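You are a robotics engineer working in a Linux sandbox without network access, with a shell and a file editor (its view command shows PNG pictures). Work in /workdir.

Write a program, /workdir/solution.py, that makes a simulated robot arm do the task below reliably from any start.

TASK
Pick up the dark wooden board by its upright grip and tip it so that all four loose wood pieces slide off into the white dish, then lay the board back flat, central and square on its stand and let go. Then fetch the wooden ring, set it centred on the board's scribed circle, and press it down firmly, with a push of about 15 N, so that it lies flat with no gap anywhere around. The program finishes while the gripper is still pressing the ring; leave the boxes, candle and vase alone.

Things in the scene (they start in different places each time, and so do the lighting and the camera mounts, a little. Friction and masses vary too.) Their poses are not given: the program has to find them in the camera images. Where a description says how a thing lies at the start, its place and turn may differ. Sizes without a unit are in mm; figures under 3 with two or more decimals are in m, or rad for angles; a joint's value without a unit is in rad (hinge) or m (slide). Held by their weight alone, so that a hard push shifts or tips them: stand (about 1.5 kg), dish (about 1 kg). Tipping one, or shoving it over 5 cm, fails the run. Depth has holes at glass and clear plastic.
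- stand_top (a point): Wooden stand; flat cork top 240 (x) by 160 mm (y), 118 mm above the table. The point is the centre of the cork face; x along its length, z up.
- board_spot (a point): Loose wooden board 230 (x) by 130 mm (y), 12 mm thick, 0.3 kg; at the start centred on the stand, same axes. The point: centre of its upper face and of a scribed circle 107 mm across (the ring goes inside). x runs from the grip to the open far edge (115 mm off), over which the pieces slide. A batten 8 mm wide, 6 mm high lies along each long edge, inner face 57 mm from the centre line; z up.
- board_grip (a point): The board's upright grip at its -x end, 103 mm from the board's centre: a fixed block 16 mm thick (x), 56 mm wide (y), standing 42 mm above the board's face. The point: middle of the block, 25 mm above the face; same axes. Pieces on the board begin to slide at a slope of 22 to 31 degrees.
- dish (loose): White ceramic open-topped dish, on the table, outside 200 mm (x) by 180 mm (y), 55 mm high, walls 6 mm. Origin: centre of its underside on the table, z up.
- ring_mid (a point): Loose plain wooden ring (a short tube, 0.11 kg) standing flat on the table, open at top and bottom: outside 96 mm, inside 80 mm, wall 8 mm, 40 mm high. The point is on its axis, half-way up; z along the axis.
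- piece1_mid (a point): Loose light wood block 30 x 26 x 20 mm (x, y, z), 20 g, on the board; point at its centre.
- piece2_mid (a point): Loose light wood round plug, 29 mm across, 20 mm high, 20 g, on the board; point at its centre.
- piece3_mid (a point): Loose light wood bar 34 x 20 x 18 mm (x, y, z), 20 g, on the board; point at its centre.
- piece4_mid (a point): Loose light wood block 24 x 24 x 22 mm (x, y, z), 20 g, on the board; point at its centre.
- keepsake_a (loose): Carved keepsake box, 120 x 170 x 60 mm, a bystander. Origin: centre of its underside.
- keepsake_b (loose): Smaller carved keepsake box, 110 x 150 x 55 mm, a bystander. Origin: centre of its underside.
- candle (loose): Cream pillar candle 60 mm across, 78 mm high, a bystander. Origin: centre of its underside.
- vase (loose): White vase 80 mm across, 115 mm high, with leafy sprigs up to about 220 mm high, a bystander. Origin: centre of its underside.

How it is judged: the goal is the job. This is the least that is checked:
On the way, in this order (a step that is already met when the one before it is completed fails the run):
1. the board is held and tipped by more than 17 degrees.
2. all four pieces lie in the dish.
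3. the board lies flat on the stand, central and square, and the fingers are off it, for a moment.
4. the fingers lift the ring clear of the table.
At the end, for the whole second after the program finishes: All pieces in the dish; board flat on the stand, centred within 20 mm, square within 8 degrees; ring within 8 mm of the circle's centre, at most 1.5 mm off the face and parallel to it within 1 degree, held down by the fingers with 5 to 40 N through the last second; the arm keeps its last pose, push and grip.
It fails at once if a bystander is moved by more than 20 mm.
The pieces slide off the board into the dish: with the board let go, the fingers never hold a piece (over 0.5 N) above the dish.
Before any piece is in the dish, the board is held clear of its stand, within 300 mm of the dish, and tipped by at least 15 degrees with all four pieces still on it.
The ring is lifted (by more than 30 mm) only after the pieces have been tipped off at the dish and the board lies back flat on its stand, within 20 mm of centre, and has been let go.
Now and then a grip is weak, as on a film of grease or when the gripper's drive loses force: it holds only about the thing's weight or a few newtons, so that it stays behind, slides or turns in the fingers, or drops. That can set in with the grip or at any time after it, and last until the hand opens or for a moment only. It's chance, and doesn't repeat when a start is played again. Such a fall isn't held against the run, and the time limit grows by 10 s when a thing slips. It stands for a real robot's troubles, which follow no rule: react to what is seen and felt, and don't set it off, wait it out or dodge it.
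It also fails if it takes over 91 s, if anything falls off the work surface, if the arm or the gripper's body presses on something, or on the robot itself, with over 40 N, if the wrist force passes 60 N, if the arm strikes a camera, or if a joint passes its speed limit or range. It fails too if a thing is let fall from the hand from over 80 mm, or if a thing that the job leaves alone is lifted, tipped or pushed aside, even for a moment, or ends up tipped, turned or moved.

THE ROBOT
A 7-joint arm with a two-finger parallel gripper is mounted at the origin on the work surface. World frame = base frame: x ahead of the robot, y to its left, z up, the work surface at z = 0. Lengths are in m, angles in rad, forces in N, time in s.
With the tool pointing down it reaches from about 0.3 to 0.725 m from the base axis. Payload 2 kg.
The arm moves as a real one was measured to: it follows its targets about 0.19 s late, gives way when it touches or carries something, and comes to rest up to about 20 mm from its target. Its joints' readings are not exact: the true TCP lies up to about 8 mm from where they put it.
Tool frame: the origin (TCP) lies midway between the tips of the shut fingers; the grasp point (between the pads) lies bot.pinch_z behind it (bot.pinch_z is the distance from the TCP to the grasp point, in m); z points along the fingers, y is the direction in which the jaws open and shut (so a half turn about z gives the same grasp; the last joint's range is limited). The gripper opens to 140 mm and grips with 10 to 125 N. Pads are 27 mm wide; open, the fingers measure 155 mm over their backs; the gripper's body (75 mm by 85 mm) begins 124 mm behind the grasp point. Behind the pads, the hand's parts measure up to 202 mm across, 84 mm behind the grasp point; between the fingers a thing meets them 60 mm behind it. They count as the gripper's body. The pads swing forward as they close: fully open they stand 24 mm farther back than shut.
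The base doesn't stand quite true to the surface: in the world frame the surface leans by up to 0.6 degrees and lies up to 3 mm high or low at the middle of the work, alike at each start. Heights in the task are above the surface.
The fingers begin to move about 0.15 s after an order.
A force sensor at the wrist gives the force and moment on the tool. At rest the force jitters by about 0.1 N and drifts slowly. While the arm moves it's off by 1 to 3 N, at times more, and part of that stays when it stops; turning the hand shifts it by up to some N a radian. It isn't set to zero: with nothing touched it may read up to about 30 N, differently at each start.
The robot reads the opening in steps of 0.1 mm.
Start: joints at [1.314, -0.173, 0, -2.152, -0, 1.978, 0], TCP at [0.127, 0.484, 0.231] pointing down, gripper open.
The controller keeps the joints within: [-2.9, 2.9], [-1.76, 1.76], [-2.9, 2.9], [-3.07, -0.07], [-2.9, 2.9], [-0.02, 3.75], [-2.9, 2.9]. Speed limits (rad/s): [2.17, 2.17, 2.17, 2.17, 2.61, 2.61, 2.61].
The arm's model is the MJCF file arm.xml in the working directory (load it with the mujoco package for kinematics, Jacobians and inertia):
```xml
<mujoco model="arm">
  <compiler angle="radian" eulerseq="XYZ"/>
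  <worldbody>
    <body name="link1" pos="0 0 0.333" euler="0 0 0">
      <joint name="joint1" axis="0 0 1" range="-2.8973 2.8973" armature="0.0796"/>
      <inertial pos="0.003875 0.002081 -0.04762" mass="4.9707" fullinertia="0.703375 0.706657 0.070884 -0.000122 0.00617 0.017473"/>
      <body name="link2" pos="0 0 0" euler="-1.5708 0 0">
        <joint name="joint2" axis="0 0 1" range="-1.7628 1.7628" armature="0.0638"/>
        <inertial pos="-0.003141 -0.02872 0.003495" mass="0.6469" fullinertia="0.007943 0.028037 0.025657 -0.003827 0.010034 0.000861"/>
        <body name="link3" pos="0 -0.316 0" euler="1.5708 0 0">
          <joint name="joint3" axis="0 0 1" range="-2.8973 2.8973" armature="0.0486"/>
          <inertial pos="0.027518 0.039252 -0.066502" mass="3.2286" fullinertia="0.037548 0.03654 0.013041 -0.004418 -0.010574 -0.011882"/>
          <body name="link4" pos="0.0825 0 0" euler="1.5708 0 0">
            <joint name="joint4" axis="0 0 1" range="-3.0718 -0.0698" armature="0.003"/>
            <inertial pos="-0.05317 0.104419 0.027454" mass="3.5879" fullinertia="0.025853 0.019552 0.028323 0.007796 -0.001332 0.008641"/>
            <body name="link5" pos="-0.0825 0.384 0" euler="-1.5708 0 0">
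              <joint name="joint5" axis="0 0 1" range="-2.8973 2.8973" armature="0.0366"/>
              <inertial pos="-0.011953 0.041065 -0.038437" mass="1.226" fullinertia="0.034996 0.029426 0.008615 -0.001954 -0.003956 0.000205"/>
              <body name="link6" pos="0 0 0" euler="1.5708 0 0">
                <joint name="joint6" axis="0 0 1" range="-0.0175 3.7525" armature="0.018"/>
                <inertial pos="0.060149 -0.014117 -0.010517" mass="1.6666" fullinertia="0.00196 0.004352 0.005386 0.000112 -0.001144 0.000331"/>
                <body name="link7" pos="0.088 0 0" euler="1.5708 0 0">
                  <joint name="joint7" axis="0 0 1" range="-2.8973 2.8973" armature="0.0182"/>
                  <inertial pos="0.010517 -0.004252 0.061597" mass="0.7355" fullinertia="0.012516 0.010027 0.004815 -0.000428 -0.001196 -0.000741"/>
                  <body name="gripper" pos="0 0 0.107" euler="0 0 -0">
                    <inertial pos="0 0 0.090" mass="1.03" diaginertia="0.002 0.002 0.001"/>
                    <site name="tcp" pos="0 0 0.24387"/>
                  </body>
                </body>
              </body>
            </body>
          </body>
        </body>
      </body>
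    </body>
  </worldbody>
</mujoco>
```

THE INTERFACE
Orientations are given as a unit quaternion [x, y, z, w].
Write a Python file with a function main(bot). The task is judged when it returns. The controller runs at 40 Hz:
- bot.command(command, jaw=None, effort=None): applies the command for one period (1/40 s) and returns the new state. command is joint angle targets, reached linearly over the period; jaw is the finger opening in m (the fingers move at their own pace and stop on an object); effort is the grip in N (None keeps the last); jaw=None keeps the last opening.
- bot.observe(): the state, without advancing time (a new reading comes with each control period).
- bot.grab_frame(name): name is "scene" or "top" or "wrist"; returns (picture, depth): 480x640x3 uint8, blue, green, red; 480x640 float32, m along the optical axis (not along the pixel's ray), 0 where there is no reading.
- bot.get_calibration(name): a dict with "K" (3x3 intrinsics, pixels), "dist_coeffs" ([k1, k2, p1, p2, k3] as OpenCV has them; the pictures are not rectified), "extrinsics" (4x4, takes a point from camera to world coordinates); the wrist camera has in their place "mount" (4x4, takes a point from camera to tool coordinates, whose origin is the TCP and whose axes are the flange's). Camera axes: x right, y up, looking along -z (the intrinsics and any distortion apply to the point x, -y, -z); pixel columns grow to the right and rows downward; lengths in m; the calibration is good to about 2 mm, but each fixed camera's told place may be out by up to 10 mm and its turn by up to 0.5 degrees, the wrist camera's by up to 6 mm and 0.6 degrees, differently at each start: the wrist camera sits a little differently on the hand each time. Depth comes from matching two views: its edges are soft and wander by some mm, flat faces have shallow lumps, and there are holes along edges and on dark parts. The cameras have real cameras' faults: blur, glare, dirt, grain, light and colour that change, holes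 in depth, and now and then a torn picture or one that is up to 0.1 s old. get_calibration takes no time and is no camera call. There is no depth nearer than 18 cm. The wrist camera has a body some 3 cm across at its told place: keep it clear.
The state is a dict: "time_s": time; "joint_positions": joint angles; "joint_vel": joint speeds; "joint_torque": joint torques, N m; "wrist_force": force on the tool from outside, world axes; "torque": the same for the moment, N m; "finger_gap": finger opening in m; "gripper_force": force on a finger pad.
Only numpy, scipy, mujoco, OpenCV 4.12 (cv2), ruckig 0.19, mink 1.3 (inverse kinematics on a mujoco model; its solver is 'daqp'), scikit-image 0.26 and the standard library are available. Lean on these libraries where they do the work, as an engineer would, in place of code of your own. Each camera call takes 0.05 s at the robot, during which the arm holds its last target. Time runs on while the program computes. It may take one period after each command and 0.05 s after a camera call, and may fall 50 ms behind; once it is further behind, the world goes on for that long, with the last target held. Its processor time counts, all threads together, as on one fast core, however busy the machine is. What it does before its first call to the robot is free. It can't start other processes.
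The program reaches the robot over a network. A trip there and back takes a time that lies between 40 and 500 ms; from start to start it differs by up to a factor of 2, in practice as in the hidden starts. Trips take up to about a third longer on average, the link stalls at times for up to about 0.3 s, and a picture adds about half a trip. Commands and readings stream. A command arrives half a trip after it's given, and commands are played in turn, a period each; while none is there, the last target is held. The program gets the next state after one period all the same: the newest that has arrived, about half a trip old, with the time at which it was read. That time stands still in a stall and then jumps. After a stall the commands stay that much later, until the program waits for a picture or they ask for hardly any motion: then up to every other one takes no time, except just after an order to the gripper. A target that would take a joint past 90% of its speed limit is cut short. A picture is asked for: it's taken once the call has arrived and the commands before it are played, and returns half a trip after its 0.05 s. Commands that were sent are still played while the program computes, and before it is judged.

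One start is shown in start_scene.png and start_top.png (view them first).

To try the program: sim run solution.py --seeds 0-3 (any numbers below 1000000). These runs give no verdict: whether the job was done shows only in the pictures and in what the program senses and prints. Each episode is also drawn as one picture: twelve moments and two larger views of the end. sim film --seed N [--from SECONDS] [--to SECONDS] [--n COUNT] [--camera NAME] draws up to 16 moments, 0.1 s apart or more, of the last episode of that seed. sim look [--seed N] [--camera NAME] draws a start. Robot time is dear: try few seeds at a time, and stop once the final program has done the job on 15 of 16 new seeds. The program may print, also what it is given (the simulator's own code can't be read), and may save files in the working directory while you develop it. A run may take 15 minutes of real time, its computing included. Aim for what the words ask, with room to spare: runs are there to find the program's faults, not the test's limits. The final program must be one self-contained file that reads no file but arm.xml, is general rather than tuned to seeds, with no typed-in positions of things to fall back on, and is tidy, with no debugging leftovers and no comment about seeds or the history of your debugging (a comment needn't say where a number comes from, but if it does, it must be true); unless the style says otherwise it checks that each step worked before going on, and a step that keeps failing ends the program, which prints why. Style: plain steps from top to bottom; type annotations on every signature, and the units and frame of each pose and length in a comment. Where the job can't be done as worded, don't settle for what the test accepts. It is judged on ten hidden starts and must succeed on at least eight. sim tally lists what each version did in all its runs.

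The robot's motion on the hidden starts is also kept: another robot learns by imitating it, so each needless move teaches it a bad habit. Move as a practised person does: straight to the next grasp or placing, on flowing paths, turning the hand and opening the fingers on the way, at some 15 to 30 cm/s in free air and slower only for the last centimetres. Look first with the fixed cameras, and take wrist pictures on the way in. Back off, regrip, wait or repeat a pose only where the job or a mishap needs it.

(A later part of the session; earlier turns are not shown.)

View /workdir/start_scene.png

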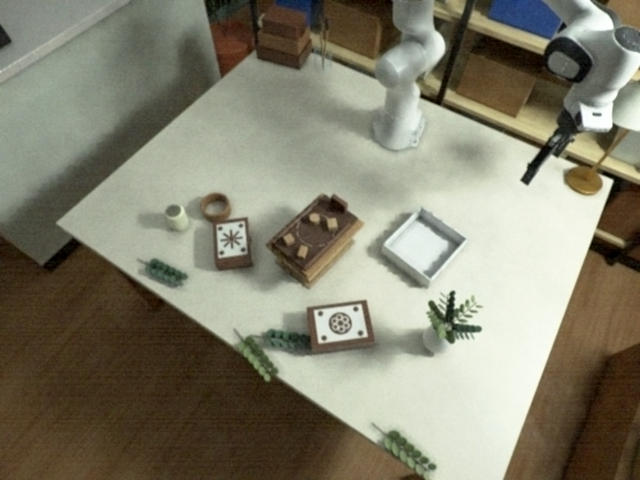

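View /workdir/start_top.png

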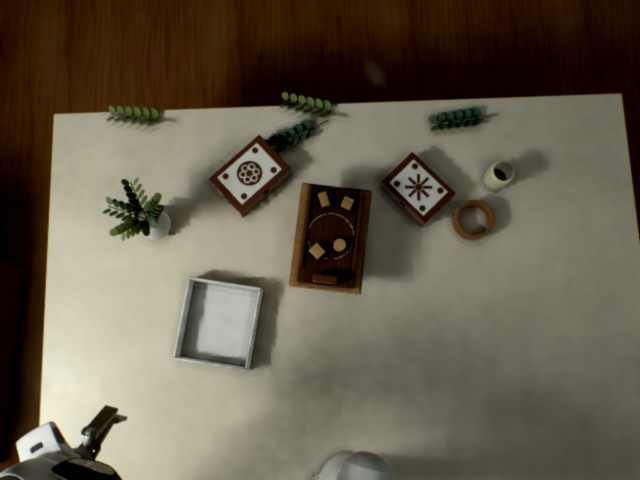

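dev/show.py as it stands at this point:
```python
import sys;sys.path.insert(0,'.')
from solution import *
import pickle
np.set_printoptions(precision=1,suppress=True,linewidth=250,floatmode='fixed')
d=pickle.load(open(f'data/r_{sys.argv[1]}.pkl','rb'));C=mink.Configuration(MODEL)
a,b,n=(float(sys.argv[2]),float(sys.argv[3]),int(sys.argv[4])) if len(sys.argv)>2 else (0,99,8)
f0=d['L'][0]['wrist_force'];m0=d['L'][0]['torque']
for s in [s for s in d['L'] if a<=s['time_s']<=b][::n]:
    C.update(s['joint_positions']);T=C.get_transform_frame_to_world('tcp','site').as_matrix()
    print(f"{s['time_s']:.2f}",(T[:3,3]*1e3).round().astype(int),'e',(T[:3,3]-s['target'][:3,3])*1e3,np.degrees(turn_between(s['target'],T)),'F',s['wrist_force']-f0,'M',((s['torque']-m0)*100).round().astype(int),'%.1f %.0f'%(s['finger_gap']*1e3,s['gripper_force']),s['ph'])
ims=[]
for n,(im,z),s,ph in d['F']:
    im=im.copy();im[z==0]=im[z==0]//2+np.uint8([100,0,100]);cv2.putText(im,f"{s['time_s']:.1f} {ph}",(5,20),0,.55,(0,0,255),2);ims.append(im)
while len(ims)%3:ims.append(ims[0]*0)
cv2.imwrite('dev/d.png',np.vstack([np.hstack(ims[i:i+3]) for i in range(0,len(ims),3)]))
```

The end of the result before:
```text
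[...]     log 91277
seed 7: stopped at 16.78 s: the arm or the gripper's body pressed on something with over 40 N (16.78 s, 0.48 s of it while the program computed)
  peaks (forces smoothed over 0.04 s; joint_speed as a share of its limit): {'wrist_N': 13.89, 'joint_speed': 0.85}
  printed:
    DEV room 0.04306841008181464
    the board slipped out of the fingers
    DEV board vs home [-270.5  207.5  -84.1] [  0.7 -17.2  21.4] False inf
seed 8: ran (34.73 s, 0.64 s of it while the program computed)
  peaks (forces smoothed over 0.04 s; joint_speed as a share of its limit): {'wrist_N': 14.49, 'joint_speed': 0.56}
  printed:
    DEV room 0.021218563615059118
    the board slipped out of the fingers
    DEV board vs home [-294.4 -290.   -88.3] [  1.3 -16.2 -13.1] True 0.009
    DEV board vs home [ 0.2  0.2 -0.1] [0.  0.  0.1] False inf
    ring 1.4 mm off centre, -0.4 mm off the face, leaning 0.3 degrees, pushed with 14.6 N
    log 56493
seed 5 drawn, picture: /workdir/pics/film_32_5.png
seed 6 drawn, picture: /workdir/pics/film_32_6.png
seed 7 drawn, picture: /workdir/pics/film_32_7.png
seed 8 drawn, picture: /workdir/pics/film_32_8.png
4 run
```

```bash
cd /workdir; python dev/show.py 74653 9.5 99 5; sim film --seed 7 --from 9.5 --to 16.7 --n 12;  sim film --seed 6 --from 5.5 --to 9 --n 12; python - <<'E'
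import cv2,numpy as np,glob
print(glob.glob('pics/part*'))
cv2.imwrite('dev/m.png',np.vstack([cv2.imread(f'pics/film_32_{k}.png')[675:] for k in (5,6,7,8)]))
E
```

View /workdir/dev/m.png

View /workdir/pics/film_32_7.png

```text
9.53 [269 298 217] e [ 1.4  1.0 -0.8] [ 0.1 -0.2  0.2] F [-0.2  0.5 -3.8] M [  33 -180    5] 12.3 99 lay_board/move
9.66 [269 298 217] e [ 1.5  1.0 -0.2] [0.0 0.4 0.2] F [-0.1  0.7 -3.8] M [  32 -181    6] 12.3 99 lay_board/move
9.78 [269 298 217] e [3.6 1.7 2.4] [-0.5  3.3  0.2] F [-0.0  0.7 -3.8] M [  35 -181    3] 12.3 99 lay_board/move
9.91 [270 299 215] e [7.7 5.5 5.3] [-1.2  8.2  0.3] F [ 1.4  0.4 -4.2] M [  32 -181    7] 12.3 99 lay_board/move
10.03 [271 300 211] e [10.4 14.3  7.5] [-2.2 12.4  0.7] F [ 1.2  1.5 -4.6] M [  31 -169    4] 12.3 99 lay_board/move
10.14 [272 301 207] e [ 8.2 28.5  9.7] [-2.5 13.6  1.4] F [ 0.7  1.6 -4.1] M [  39 -135   -1] 12.3 98 lay_board/move
10.27 [273 296 204] e [ 1.5 42.4 11.8] [-2.3 11.7  2.2] F [-0.5  2.4 -2.7] M [ 41 -79  -3] 12.3 98 lay_board/move
10.41 [277 277 201] e [-6.0 46.8 11.4] [-1.8  8.0  2.5] F [-1.8  0.8 -1.8] M [ 22 -34   1] 12.3 98 lay_board/move
10.51 [283 258 197] e [-14.4  51.6   9.4] [-1.5  6.4  2.9] F [-2.0  0.3 -2.6] M [16 -6  2] 12.3 98 lay_board/move
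10.65 [295 226 191] e [-18.0  44.5   4.7] [-1.0  3.7  2.4] F [-1.9  1.2 -1.7] M [-3 12  2] 12.3 98 lay_board/move
10.78 [308 197 188] e [-21.1  39.9   1.3] [-0.5  2.0  2.4] F [-1.4 -0.1 -3.2] M [-5 25  1] 12.3 98 lay_board/move
10.91 [321 172 187] e [-24.7  39.2  -0.4] [-0.1  0.8  2.4] F [-1.1  0.8 -3.4] M [-7 33  1] 12.3 98 lay_board/move
11.03 [334 150 186] e [-28.4  41.6  -0.8] [0.1 0.3 2.7] F [ 0.8  1.2 -2.8] M [ 0 33  2] 12.3 98 lay_board/move
11.16 [350 125 187] e [-28.8  40.3  -0.6] [ 0.2 -0.0  2.6] F [-0.7  0.6 -4.0] M [-3 34  1] 12.3 98 lay_board/move
11.27 [363 103 187] e [-32.0  43.5   0.1] [ 0.2 -0.2  2.9] F [-1.1  0.2 -2.0] M [-2 36  1] 12.3 98 lay_board/move
11.37 [376  84 187] e [-35.8  48.2   1.3] [ 0.2 -0.3  3.2] F [-0.7  1.3 -3.9] M [-3 37  2] 12.3 98 lay_board/move
11.37 [376  84 187] e [-50.3  69.4   3.1] [ 0.2 -0.3  4.5] F [-0.7  1.3 -3.9] M [-3 37  2] 12.3 98 lay_board/move
11.65 [409  33 186] e [-25.2  30.9   4.6] [ 0.1 -0.3  2.1] F [ 1.1 -1.4 -3.0] M [-36  18  -4] 12.3 98 lay_board/move
11.78 [414  28 184] e [-22.2  27.9  13.1] [0.1 0.1 1.9] F [-0.5  0.4 -3.8] M [ 5 39  1] 12.3 98 lay_board/move
11.91 [419  22 184] e [-16.5  22.1  25.6] [0.1 0.0 1.4] F [-0.9  2.1 -2.7] M [20 42  2] 12.3 98 lay_board/move
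12.01 [426  12 184] e [-9.7 12.0 34.4] [ 0.1 -0.2  0.7] F [ 0.1 -0.1 -3.0] M [-7 29 -1] 12.3 98 lay_board/move
12.16 [434   0 180] e [-2.5  0.3 35.2] [ 0.0 -0.4  0.0] F [ 1.0 -1.5 -1.0] M [-33  13  -4] 12.3 99 lay_board/move
12.28 [435  -1 166] e [-1.3 -0.5 23.1] [ 0.0 -0.2 -0.0] F [ 0.2  0.3 -3.5] M [-1 35 -1] 12.3 98 lay_board/move
12.41 [435  -1 153] e [-1.2 -0.5 10.2] [ 0.0  0.0 -0.0] F [-0.2  0.2 -4.1] M [ 1 37  1] 12.3 98 lay_board/move
12.53 [435  -1 145] e [-0.8 -0.5  2.8] [ 0.0  0.2 -0.0] F [-0.3  0.3 -3.4] M [ 6 41  1] 12.3 99 lay_board/release/hold
12.65 [437  -1 144] e [ 0.5 -0.5  2.0] [ 0.0 -0.0 -0.0] F [ 0.1  0.6 -2.7] M [-3 29 -1] 12.3 98 lay_board/release/hold
12.78 [437  -1 144] e [ 0.6 -0.5  1.9] [ 0.0 -0.0 -0.0] F [-0.1  0.7 -2.0] M [ 1 36 -1] 12.3 99 lay_board/release/hold
12.91 [436  -1 144] e [ 0.4 -0.5  1.7] [ 0.0 -0.0 -0.0] F [-0.4  1.5  4.0] M [27 41 -1] 12.3 99 lay_board/release/hold
13.03 [436  -1 143] e [-0.0 -0.5  1.0] [ 0.0  0.1 -0.0] F [-0.1  0.3 -0.1] M [-5  5  0] 24.3 0 lay_board/release/hold
13.59 [436  -1 142] e [-0.3 -0.5 -0.8] [ 0.0  0.2 -0.0] F [ 0.0  0.2 -0.0] M [-2  6  0] 40.0 0 reach_for_ring/move
13.71 [436  -1 142] e [-0.3 -0.5 -5.8] [ 0.0  0.2 -0.0] F [-0.1  0.2  0.1] M [-4  5 -1] 40.0 0 reach_for_ring/move
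13.84 [436  -1 142] e [ -0.3  -0.5 -20.9] [ 0.0  0.2 -0.0] F [-0.1  0.1 -1.2] M [-3  2  0] 40.0 0 reach_for_ring/move
13.97 [435  -1 150] e [ -0.6  -0.5 -38.6] [ 0.0  0.3 -0.0] F [ 0.3  0.3 -2.4] M [-4  6 -1] 40.0 0 reach_for_ring/move
14.09 [436  -1 171] e [ -0.2  -0.5 -39.5] [ 0.0  0.3 -0.0] F [-0.3  0.4 -1.1] M [-4  3  0] 40.0 0 reach_for_ring/move
14.22 [436  -1 200] e [ -2.6   6.3 -21.8] [ 0.0  0.1 -0.0] F [-1.2  0.5  1.9] M [-3  6  0] 40.0 0 reach_for_ring/move
14.34 [436  -1 219] e [-10.6  26.4  -8.5] [ 0.0 -0.2 -0.0] F [-0.9  1.8  1.1] M [22 18  0] 40.0 0 reach_for_ring/move
14.44 [439  -9 225] e [-21.2  52.4  -6.7] [ 0.0 -0.3 -0.0] F [-0.8  1.8 -0.1] M [17 14  0] 54.0 0 reach_for_ring/move
14.59 [449 -40 229] e [-24.7  56.5  -4.4] [-0.1 -0.4 -0.0] F [ 0.5  1.9 -0.1] M [12 13 -1] 91.5 0 reach_for_ring/move
14.72 [461 -77 233] e [-25.7  54.3  -2.1] [-0.1 -0.6 -0.1] F [-0.4  0.3  0.8] M [-8  8  0] 122.2 0 reach_for_ring/move
14.82 [ 472 -107  234] e [-28.4  59.0  -0.7] [-0.2 -0.6 -0.1] F [0.2 0.7 0.1] M [-6  7  0] 124.0 0 reach_for_ring/move
14.95 [ 484 -139  235] e [-29.7  61.7   0.5] [-0.3 -0.6 -0.1] F [-0.2  0.0  1.2] M [-2 10  0] 124.0 0 reach_for_ring/move
15.09 [ 499 -177  236] e [-28.9  59.2   2.3] [-0.3 -0.6 -0.0] F [0.7 0.3 1.5] M [ 0  7 -1] 124.0 0 reach_for_ring/move
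15.20 [ 510 -206  236] e [-31.4  64.4   4.9] [-0.4 -0.5 -0.0] F [0.9 0.3 0.1] M [-1  7  0] 124.0 0 reach_for_ring/move
15.34 [ 524 -245  234] e [-30.1  59.4   8.8] [-0.4 -0.5 -0.0] F [ 0.2 -0.0  1.1] M [-3  9  1] 124.0 0 reach_for_ring/move
15.47 [ 537 -278  230] e [-26.8  49.7  13.3] [-0.4 -0.4 -0.1] F [ 0.2  0.8 -0.1] M [-7  6 -1] 124.0 0 reach_for_ring/move
15.58 [ 547 -306  224] e [-20.3  33.0  19.3] [-0.3 -0.2 -0.0] F [-0.6 -1.1 -0.8] M [-13   4  -1] 124.0 0 reach_for_ring/move
15.72 [ 557 -328  215] e [-10.7  10.7  32.6] [-0.3 -0.0 -0.0] F [ 1.1 -1.1 -0.5] M [-16   6  -1] 124.0 0 reach_for_ring/move
15.84 [ 563 -338  203] e [-4.9  1.0 56.3] [-0.2  0.1  0.0] F [ 0.5 -0.8  1.4] M [-23  -4  -1] 124.0 0 reach_for_ring/move
15.97 [ 566 -340  179] e [-1.7 -0.5 66.9] [-0.2  0.2  0.0] F [-1.3 -0.6  3.1] M [1 6 1] 124.0 0 reach_for_ring/move
16.08 [ 568 -341  143] e [ 0.5 -1.8 56.0] [-0.2  0.2  0.1] F [-0.2 -0.3  0.6] M [-3  5 -1] 124.0 0 reach_for_ring/move
16.22 [ 569 -341  103] e [ 1.0 -2.1 29.5] [-0.1  0.3  0.1] F [-0.2 -0.3 -2.4] M [-5  5  0] 124.0 0 reach_for_ring/move
16.34 [ 568 -341   78] e [ 0.5 -1.8  8.9] [-0.1  0.3  0.1] F [-0.7 -0.4 -2.6] M [-5  4 -2] 124.0 0 reach_for_ring/move
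16.47 [ 568 -341   68] e [ 0.1 -1.5 -1.6] [-0.1  0.3  0.1] F [-0.1 -0.1 -0.8] M [-4  4  0] 124.0 0 reach_for_ring/look/hold
16.83 [ 568 -341   67] e [ 0.6 -1.7 -2.0] [-0.1  0.2  0.1] F [ 0.1  0.3 -0.0] M [-4  4  0] 124.0 0 take_ring/move
16.96 [ 568 -341   67] e [ 2.6 -1.4  4.5] [-0.0  0.1  0.1] F [-0.1  0.2 -0.0] M [-4  3  0] 124.0 0 take_ring/move
17.07 [ 568 -341   66] e [ 5.1 -0.9 18.5] [ 0.1 -0.1  0.1] F [0.4 0.3 0.4] M [-3  1  0] 124.0 0 take_ring/move
17.21 [ 565 -340   58] e [ 4.0 -0.3 26.7] [ 0.2 -0.2  0.0] F [0.7 0.0 2.0] M [-3  5  1] 124.0 0 take_ring/move
17.33 [ 562 -340   42] e [ 1.1 -0.2 21.9] [ 0.1 -0.1  0.0] F [0.0 0.1 0.1] M [-4  5  0] 124.0 0 take_ring/move
17.45 [ 560 -340   28] e [-0.5  0.1 14.4] [ 0.1  0.0 -0.0] F [-0.1 -0.3 -0.8] M [-3  4  0] 124.0 0 take_ring/move
17.58 [ 559 -340   17] e [-1.0  0.2  7.0] [ 0.1  0.1 -0.1] F [-0.1  0.2 -0.4] M [-1  4 -2] 124.0 0 take_ring/move
17.70 [ 559 -340   12] e [-0.9  0.0  2.5] [ 0.1  0.1 -0.1] F [-0.0  0.2 -0.5] M [-2  3 -1] 124.0 0 take_ring/move
17.82 [ 560 -340   10] e [-0.8 -0.2  0.7] [ 0.0  0.1 -0.1] F [-0.0  0.2 -0.5] M [-1  3  0] 124.0 0 take_ring/grip/hold
17.96 [ 560 -341   10] e [-0.8 -0.3  0.6] [ 0.0  0.1 -0.1] F [-0.0  0.3 -0.1] M [-1  3 -1] 124.0 0 take_ring/grip/hold
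18.08 [ 560 -341   10] e [-0.8 -0.4  0.6] [-0.0  0.1 -0.0] F [-0.2  0.2 -0.3] M [-2  2 -1] 101.7 0 take_ring/grip/hold
18.21 [ 561 -341   13] e [ 0.8 -1.1  3.5] [-0.2 -0.2 -0.0] F [ 0.3  0.0 -0.6] M [-3  1  0] 92.9 66 bring_ring/move
18.31 [ 560 -341   11] e [-0.2 -0.5 -3.6] [-0.1 -0.0 -0.0] F [-0.6  0.5  4.3] M [37 66 -2] 92.9 66 bring_ring/move
18.46 [ 560 -341   12] e [ -0.0  -0.6 -18.7] [-0.1 -0.1 -0.0] F [-0.1  0.1 -1.4] M [ 0  3 -1] 92.9 66 bring_ring/move
18.58 [ 559 -340   16] e [ -0.9   0.1 -41.0] [ 0.0  0.1 -0.0] F [-0.6  0.4 -3.2] M [-3  6  0] 92.9 66 bring_ring/move
18.70 [ 560 -340   31] e [ -0.2  -0.1 -60.6] [ 0.1  0.2 -0.0] F [-0.4  0.9 -3.5] M [-2  1 -1] 92.9 66 bring_ring/move
18.82 [ 562 -341   59] e [  1.5  -1.1 -70.5] [ 0.0  0.2 -0.1] F [ 1.0  0.3 -1.6] M [-4 -2  2] 92.9 66 bring_ring/move
18.96 [ 562 -342  102] e [  2.0  -1.8 -62.9] [-0.0  0.1 -0.1] F [ 0.2 -0.0 -1.2] M [-5 -1  1] 92.9 66 bring_ring/move
19.08 [ 562 -342  142] e [  1.2  -1.8 -45.8] [-0.1  0.1 -0.2] F [ 1.0  0.0 -1.3] M [-1 -1  0] 92.9 66 bring_ring/move
19.21 [ 560 -341  176] e [  0.6 -12.7 -22.9] [-0.1  0.1 -0.1] F [ 0.6 -0.2  0.4] M [0 3 0] 92.9 66 bring_ring/move
19.33 [ 559 -339  195] e [  1.7 -36.3 -12.7] [-0.1  0.1 -0.0] F [ 0.2 -2.3  0.2] M [-29   5   1] 92.9 66 bring_ring/move
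19.46 [ 560 -326  202] e [  4.6 -59.4 -10.9] [-0.1  0.3  0.0] F [-0.9 -2.3 -1.5] M [-32   6   1] 92.9 66 bring_ring/move
19.58 [ 562 -295  207] e [  9.6 -66.0  -7.7] [0.1 0.3 0.1] F [ 1.0 -1.7 -0.6] M [-23   2   1] 92.9 66 bring_ring/move
19.70 [ 564 -257  212] e [ 14.1 -65.5  -3.9] [0.1 0.3 0.2] F [ 0.7  0.3 -1.1] M [-2 -5 -1] 92.9 66 bring_ring/move
19.83 [ 563 -215  215] e [ 15.5 -60.5  -0.9] [0.1 0.3 0.2] F [ 0.1  1.6 -1.1] M [-1 -2 -1] 92.9 66 bring_ring/move
19.96 [ 560 -177  215] e [ 14.5 -60.2   1.7] [0.1 0.4 0.2] F [-0.8  0.3 -0.8] M [-4  3  2] 92.9 66 bring_ring/move
20.08 [ 555 -140  215] e [ 12.9 -60.0   5.6] [0.1 0.4 0.2] F [-0.4  0.6 -0.3] M [-5  4  0] 92.9 66 bring_ring/move
20.21 [ 551 -102  212] e [ 11.3 -57.2  12.3] [0.1 0.4 0.2] F [ 0.6  2.1 -0.3] M [-3  2  1] 92.9 66 bring_ring/move
20.33 [548 -65 206] e [  9.1 -40.8  18.9] [0.1 0.3 0.2] F [-0.7  0.6  0.2] M [ 0  4 -1] 92.9 66 bring_ring/move
20.46 [544 -32 195] e [  6.3 -16.2  19.7] [0.1 0.2 0.2] F [-0.8  2.2 -1.4] M [30  5  0] 92.9 66 bring_ring/move
20.58 [542 -16 182] e [ 3.5 -1.9 13.8] [0.0 0.2 0.2] F [-0.3  1.2 -1.6] M [20  6  0] 92.9 66 bring_ring/move
20.70 [540 -14 172] e [1.5 0.4 5.7] [0.0 0.2 0.1] F [-0.6 -0.1 -1.9] M [-5  5  0] 92.9 66 bring_ring/move
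20.82 [538 -14 166] e [ 0.5 -0.0 -0.1] [0.0 0.2 0.0] F [ 0.0  0.2 -1.5] M [-7  3  0] 92.9 66 bring_ring/view_ring_and_board/look/hold
21.17 [538 -14 165] e [ 0.4  0.2 -0.7] [0.0 0.1 0.0] F [-0.1  0.2 -1.1] M [-3  3 -1] 92.9 66 press_ring/move
21.30 [538 -14 165] e [0.7 2.2 3.8] [0.0 0.1 0.0] F [-0.0  0.2 -1.1] M [-4  3 -1] 92.9 66 press_ring/move
21.42 [538 -14 164] e [ 1.0  4.5 11.1] [0.0 0.1 0.0] F [ 0.0  0.5 -0.4] M [0 3 1] 92.9 66 press_ring/move
21.55 [538 -16 158] e [ 0.5  3.1 11.9] [ 0.0 -0.0 -0.0] F [-0.1  0.4 -1.2] M [-3  4  0] 92.9 66 press_ring/move
21.67 [537 -19 150] e [-0.2  0.7  6.9] [ 0.0 -0.0 -0.0] F [ 0.5 -0.1 -1.3] M [-7  5  0] 92.9 66 press_ring/move
21.79 [537 -20 145] e [-0.6  0.0  1.6] [ 0.0  0.0 -0.0] F [ 0.2 -0.2 -1.9] M [-5  3  0] 92.9 66 press_ring/move
21.92 [537 -20 143] e [-0.6  0.0  0.1] [ 0.0  0.0 -0.0] F [ 0.0  0.3 -1.4] M [-2  2  0] 92.9 66 press_ring
22.02 [537 -20 143] e [-0.6  0.0  0.1] [ 0.0 -0.0 -0.0] F [ 0.1  0.2 -0.8] M [-5  0  0] 92.9 66 press_ring
22.15 [536 -20 143] e [-1.0  0.1 -0.6] [ 0.0  0.1 -0.0] F [-0.9  0.9  4.0] M [19 21  1] 92.9 66 press_ring
22.30 [536 -20 143] e [-1.0  0.1 -0.7] [ 0.0  0.1 -0.0] F [-0.9  0.6  4.0] M [-2 12  0] 92.9 66 press_ring
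22.43 [536 -20 142] e [-1.1  0.1 -0.8] [ 0.0  0.1 -0.0] F [-0.7  0.6  7.1] M [5 4 0] 93.0 66 press_ring
22.55 [536 -20 142] e [-1.2  0.1 -0.9] [ 0.0  0.1 -0.0] F [-1.2  0.9 10.3] M [8 5 1] 93.0 67 press_ring
22.68 [536 -19 142] e [-1.3  0.1 -1.1] [ 0.0  0.1 -0.0] F [-1.6  0.9 13.7] M [10  7  1] 93.0 67 press_ring
22.80 [536 -20 142] e [-1.3  0.1 -1.1] [ 0.0  0.1 -0.0] F [-1.6  0.9 15.0] M [12  9  0] 93.0 67 press_ring
22.93 [536 -20 142] e [-1.3  0.1 -1.1] [ 0.0  0.1 -0.0] F [-1.6  1.2 14.9] M [11  9  0] 93.0 67 press_ring
23.02 [536 -19 142] e [-1.3  0.1 -1.1] [ 0.0  0.1 -0.0] F [-1.8  1.1 14.8] M [13  9  0] 93.0 67 press_ring
23.18 [536 -19 142] e [-1.3  0.1 -1.1] [ 0.0  0.1 -0.0] F [-1.6  1.0 14.9] M [10 11  1] 93.0 67 press_ring
23.29 [536 -19 142] e [-1.3  0.1 -1.1] [ 0.0  0.1 -0.0] F [-1.7  0.9 14.9] M [12 11  1] 93.0 67 press_ring
picture: /workdir/pics/part_1_7.png
picture: /workdir/pics/part_2_6.png
['pics/part_1_7.png', 'pics/part_0_8.png', 'pics/part_2_6.png']
```

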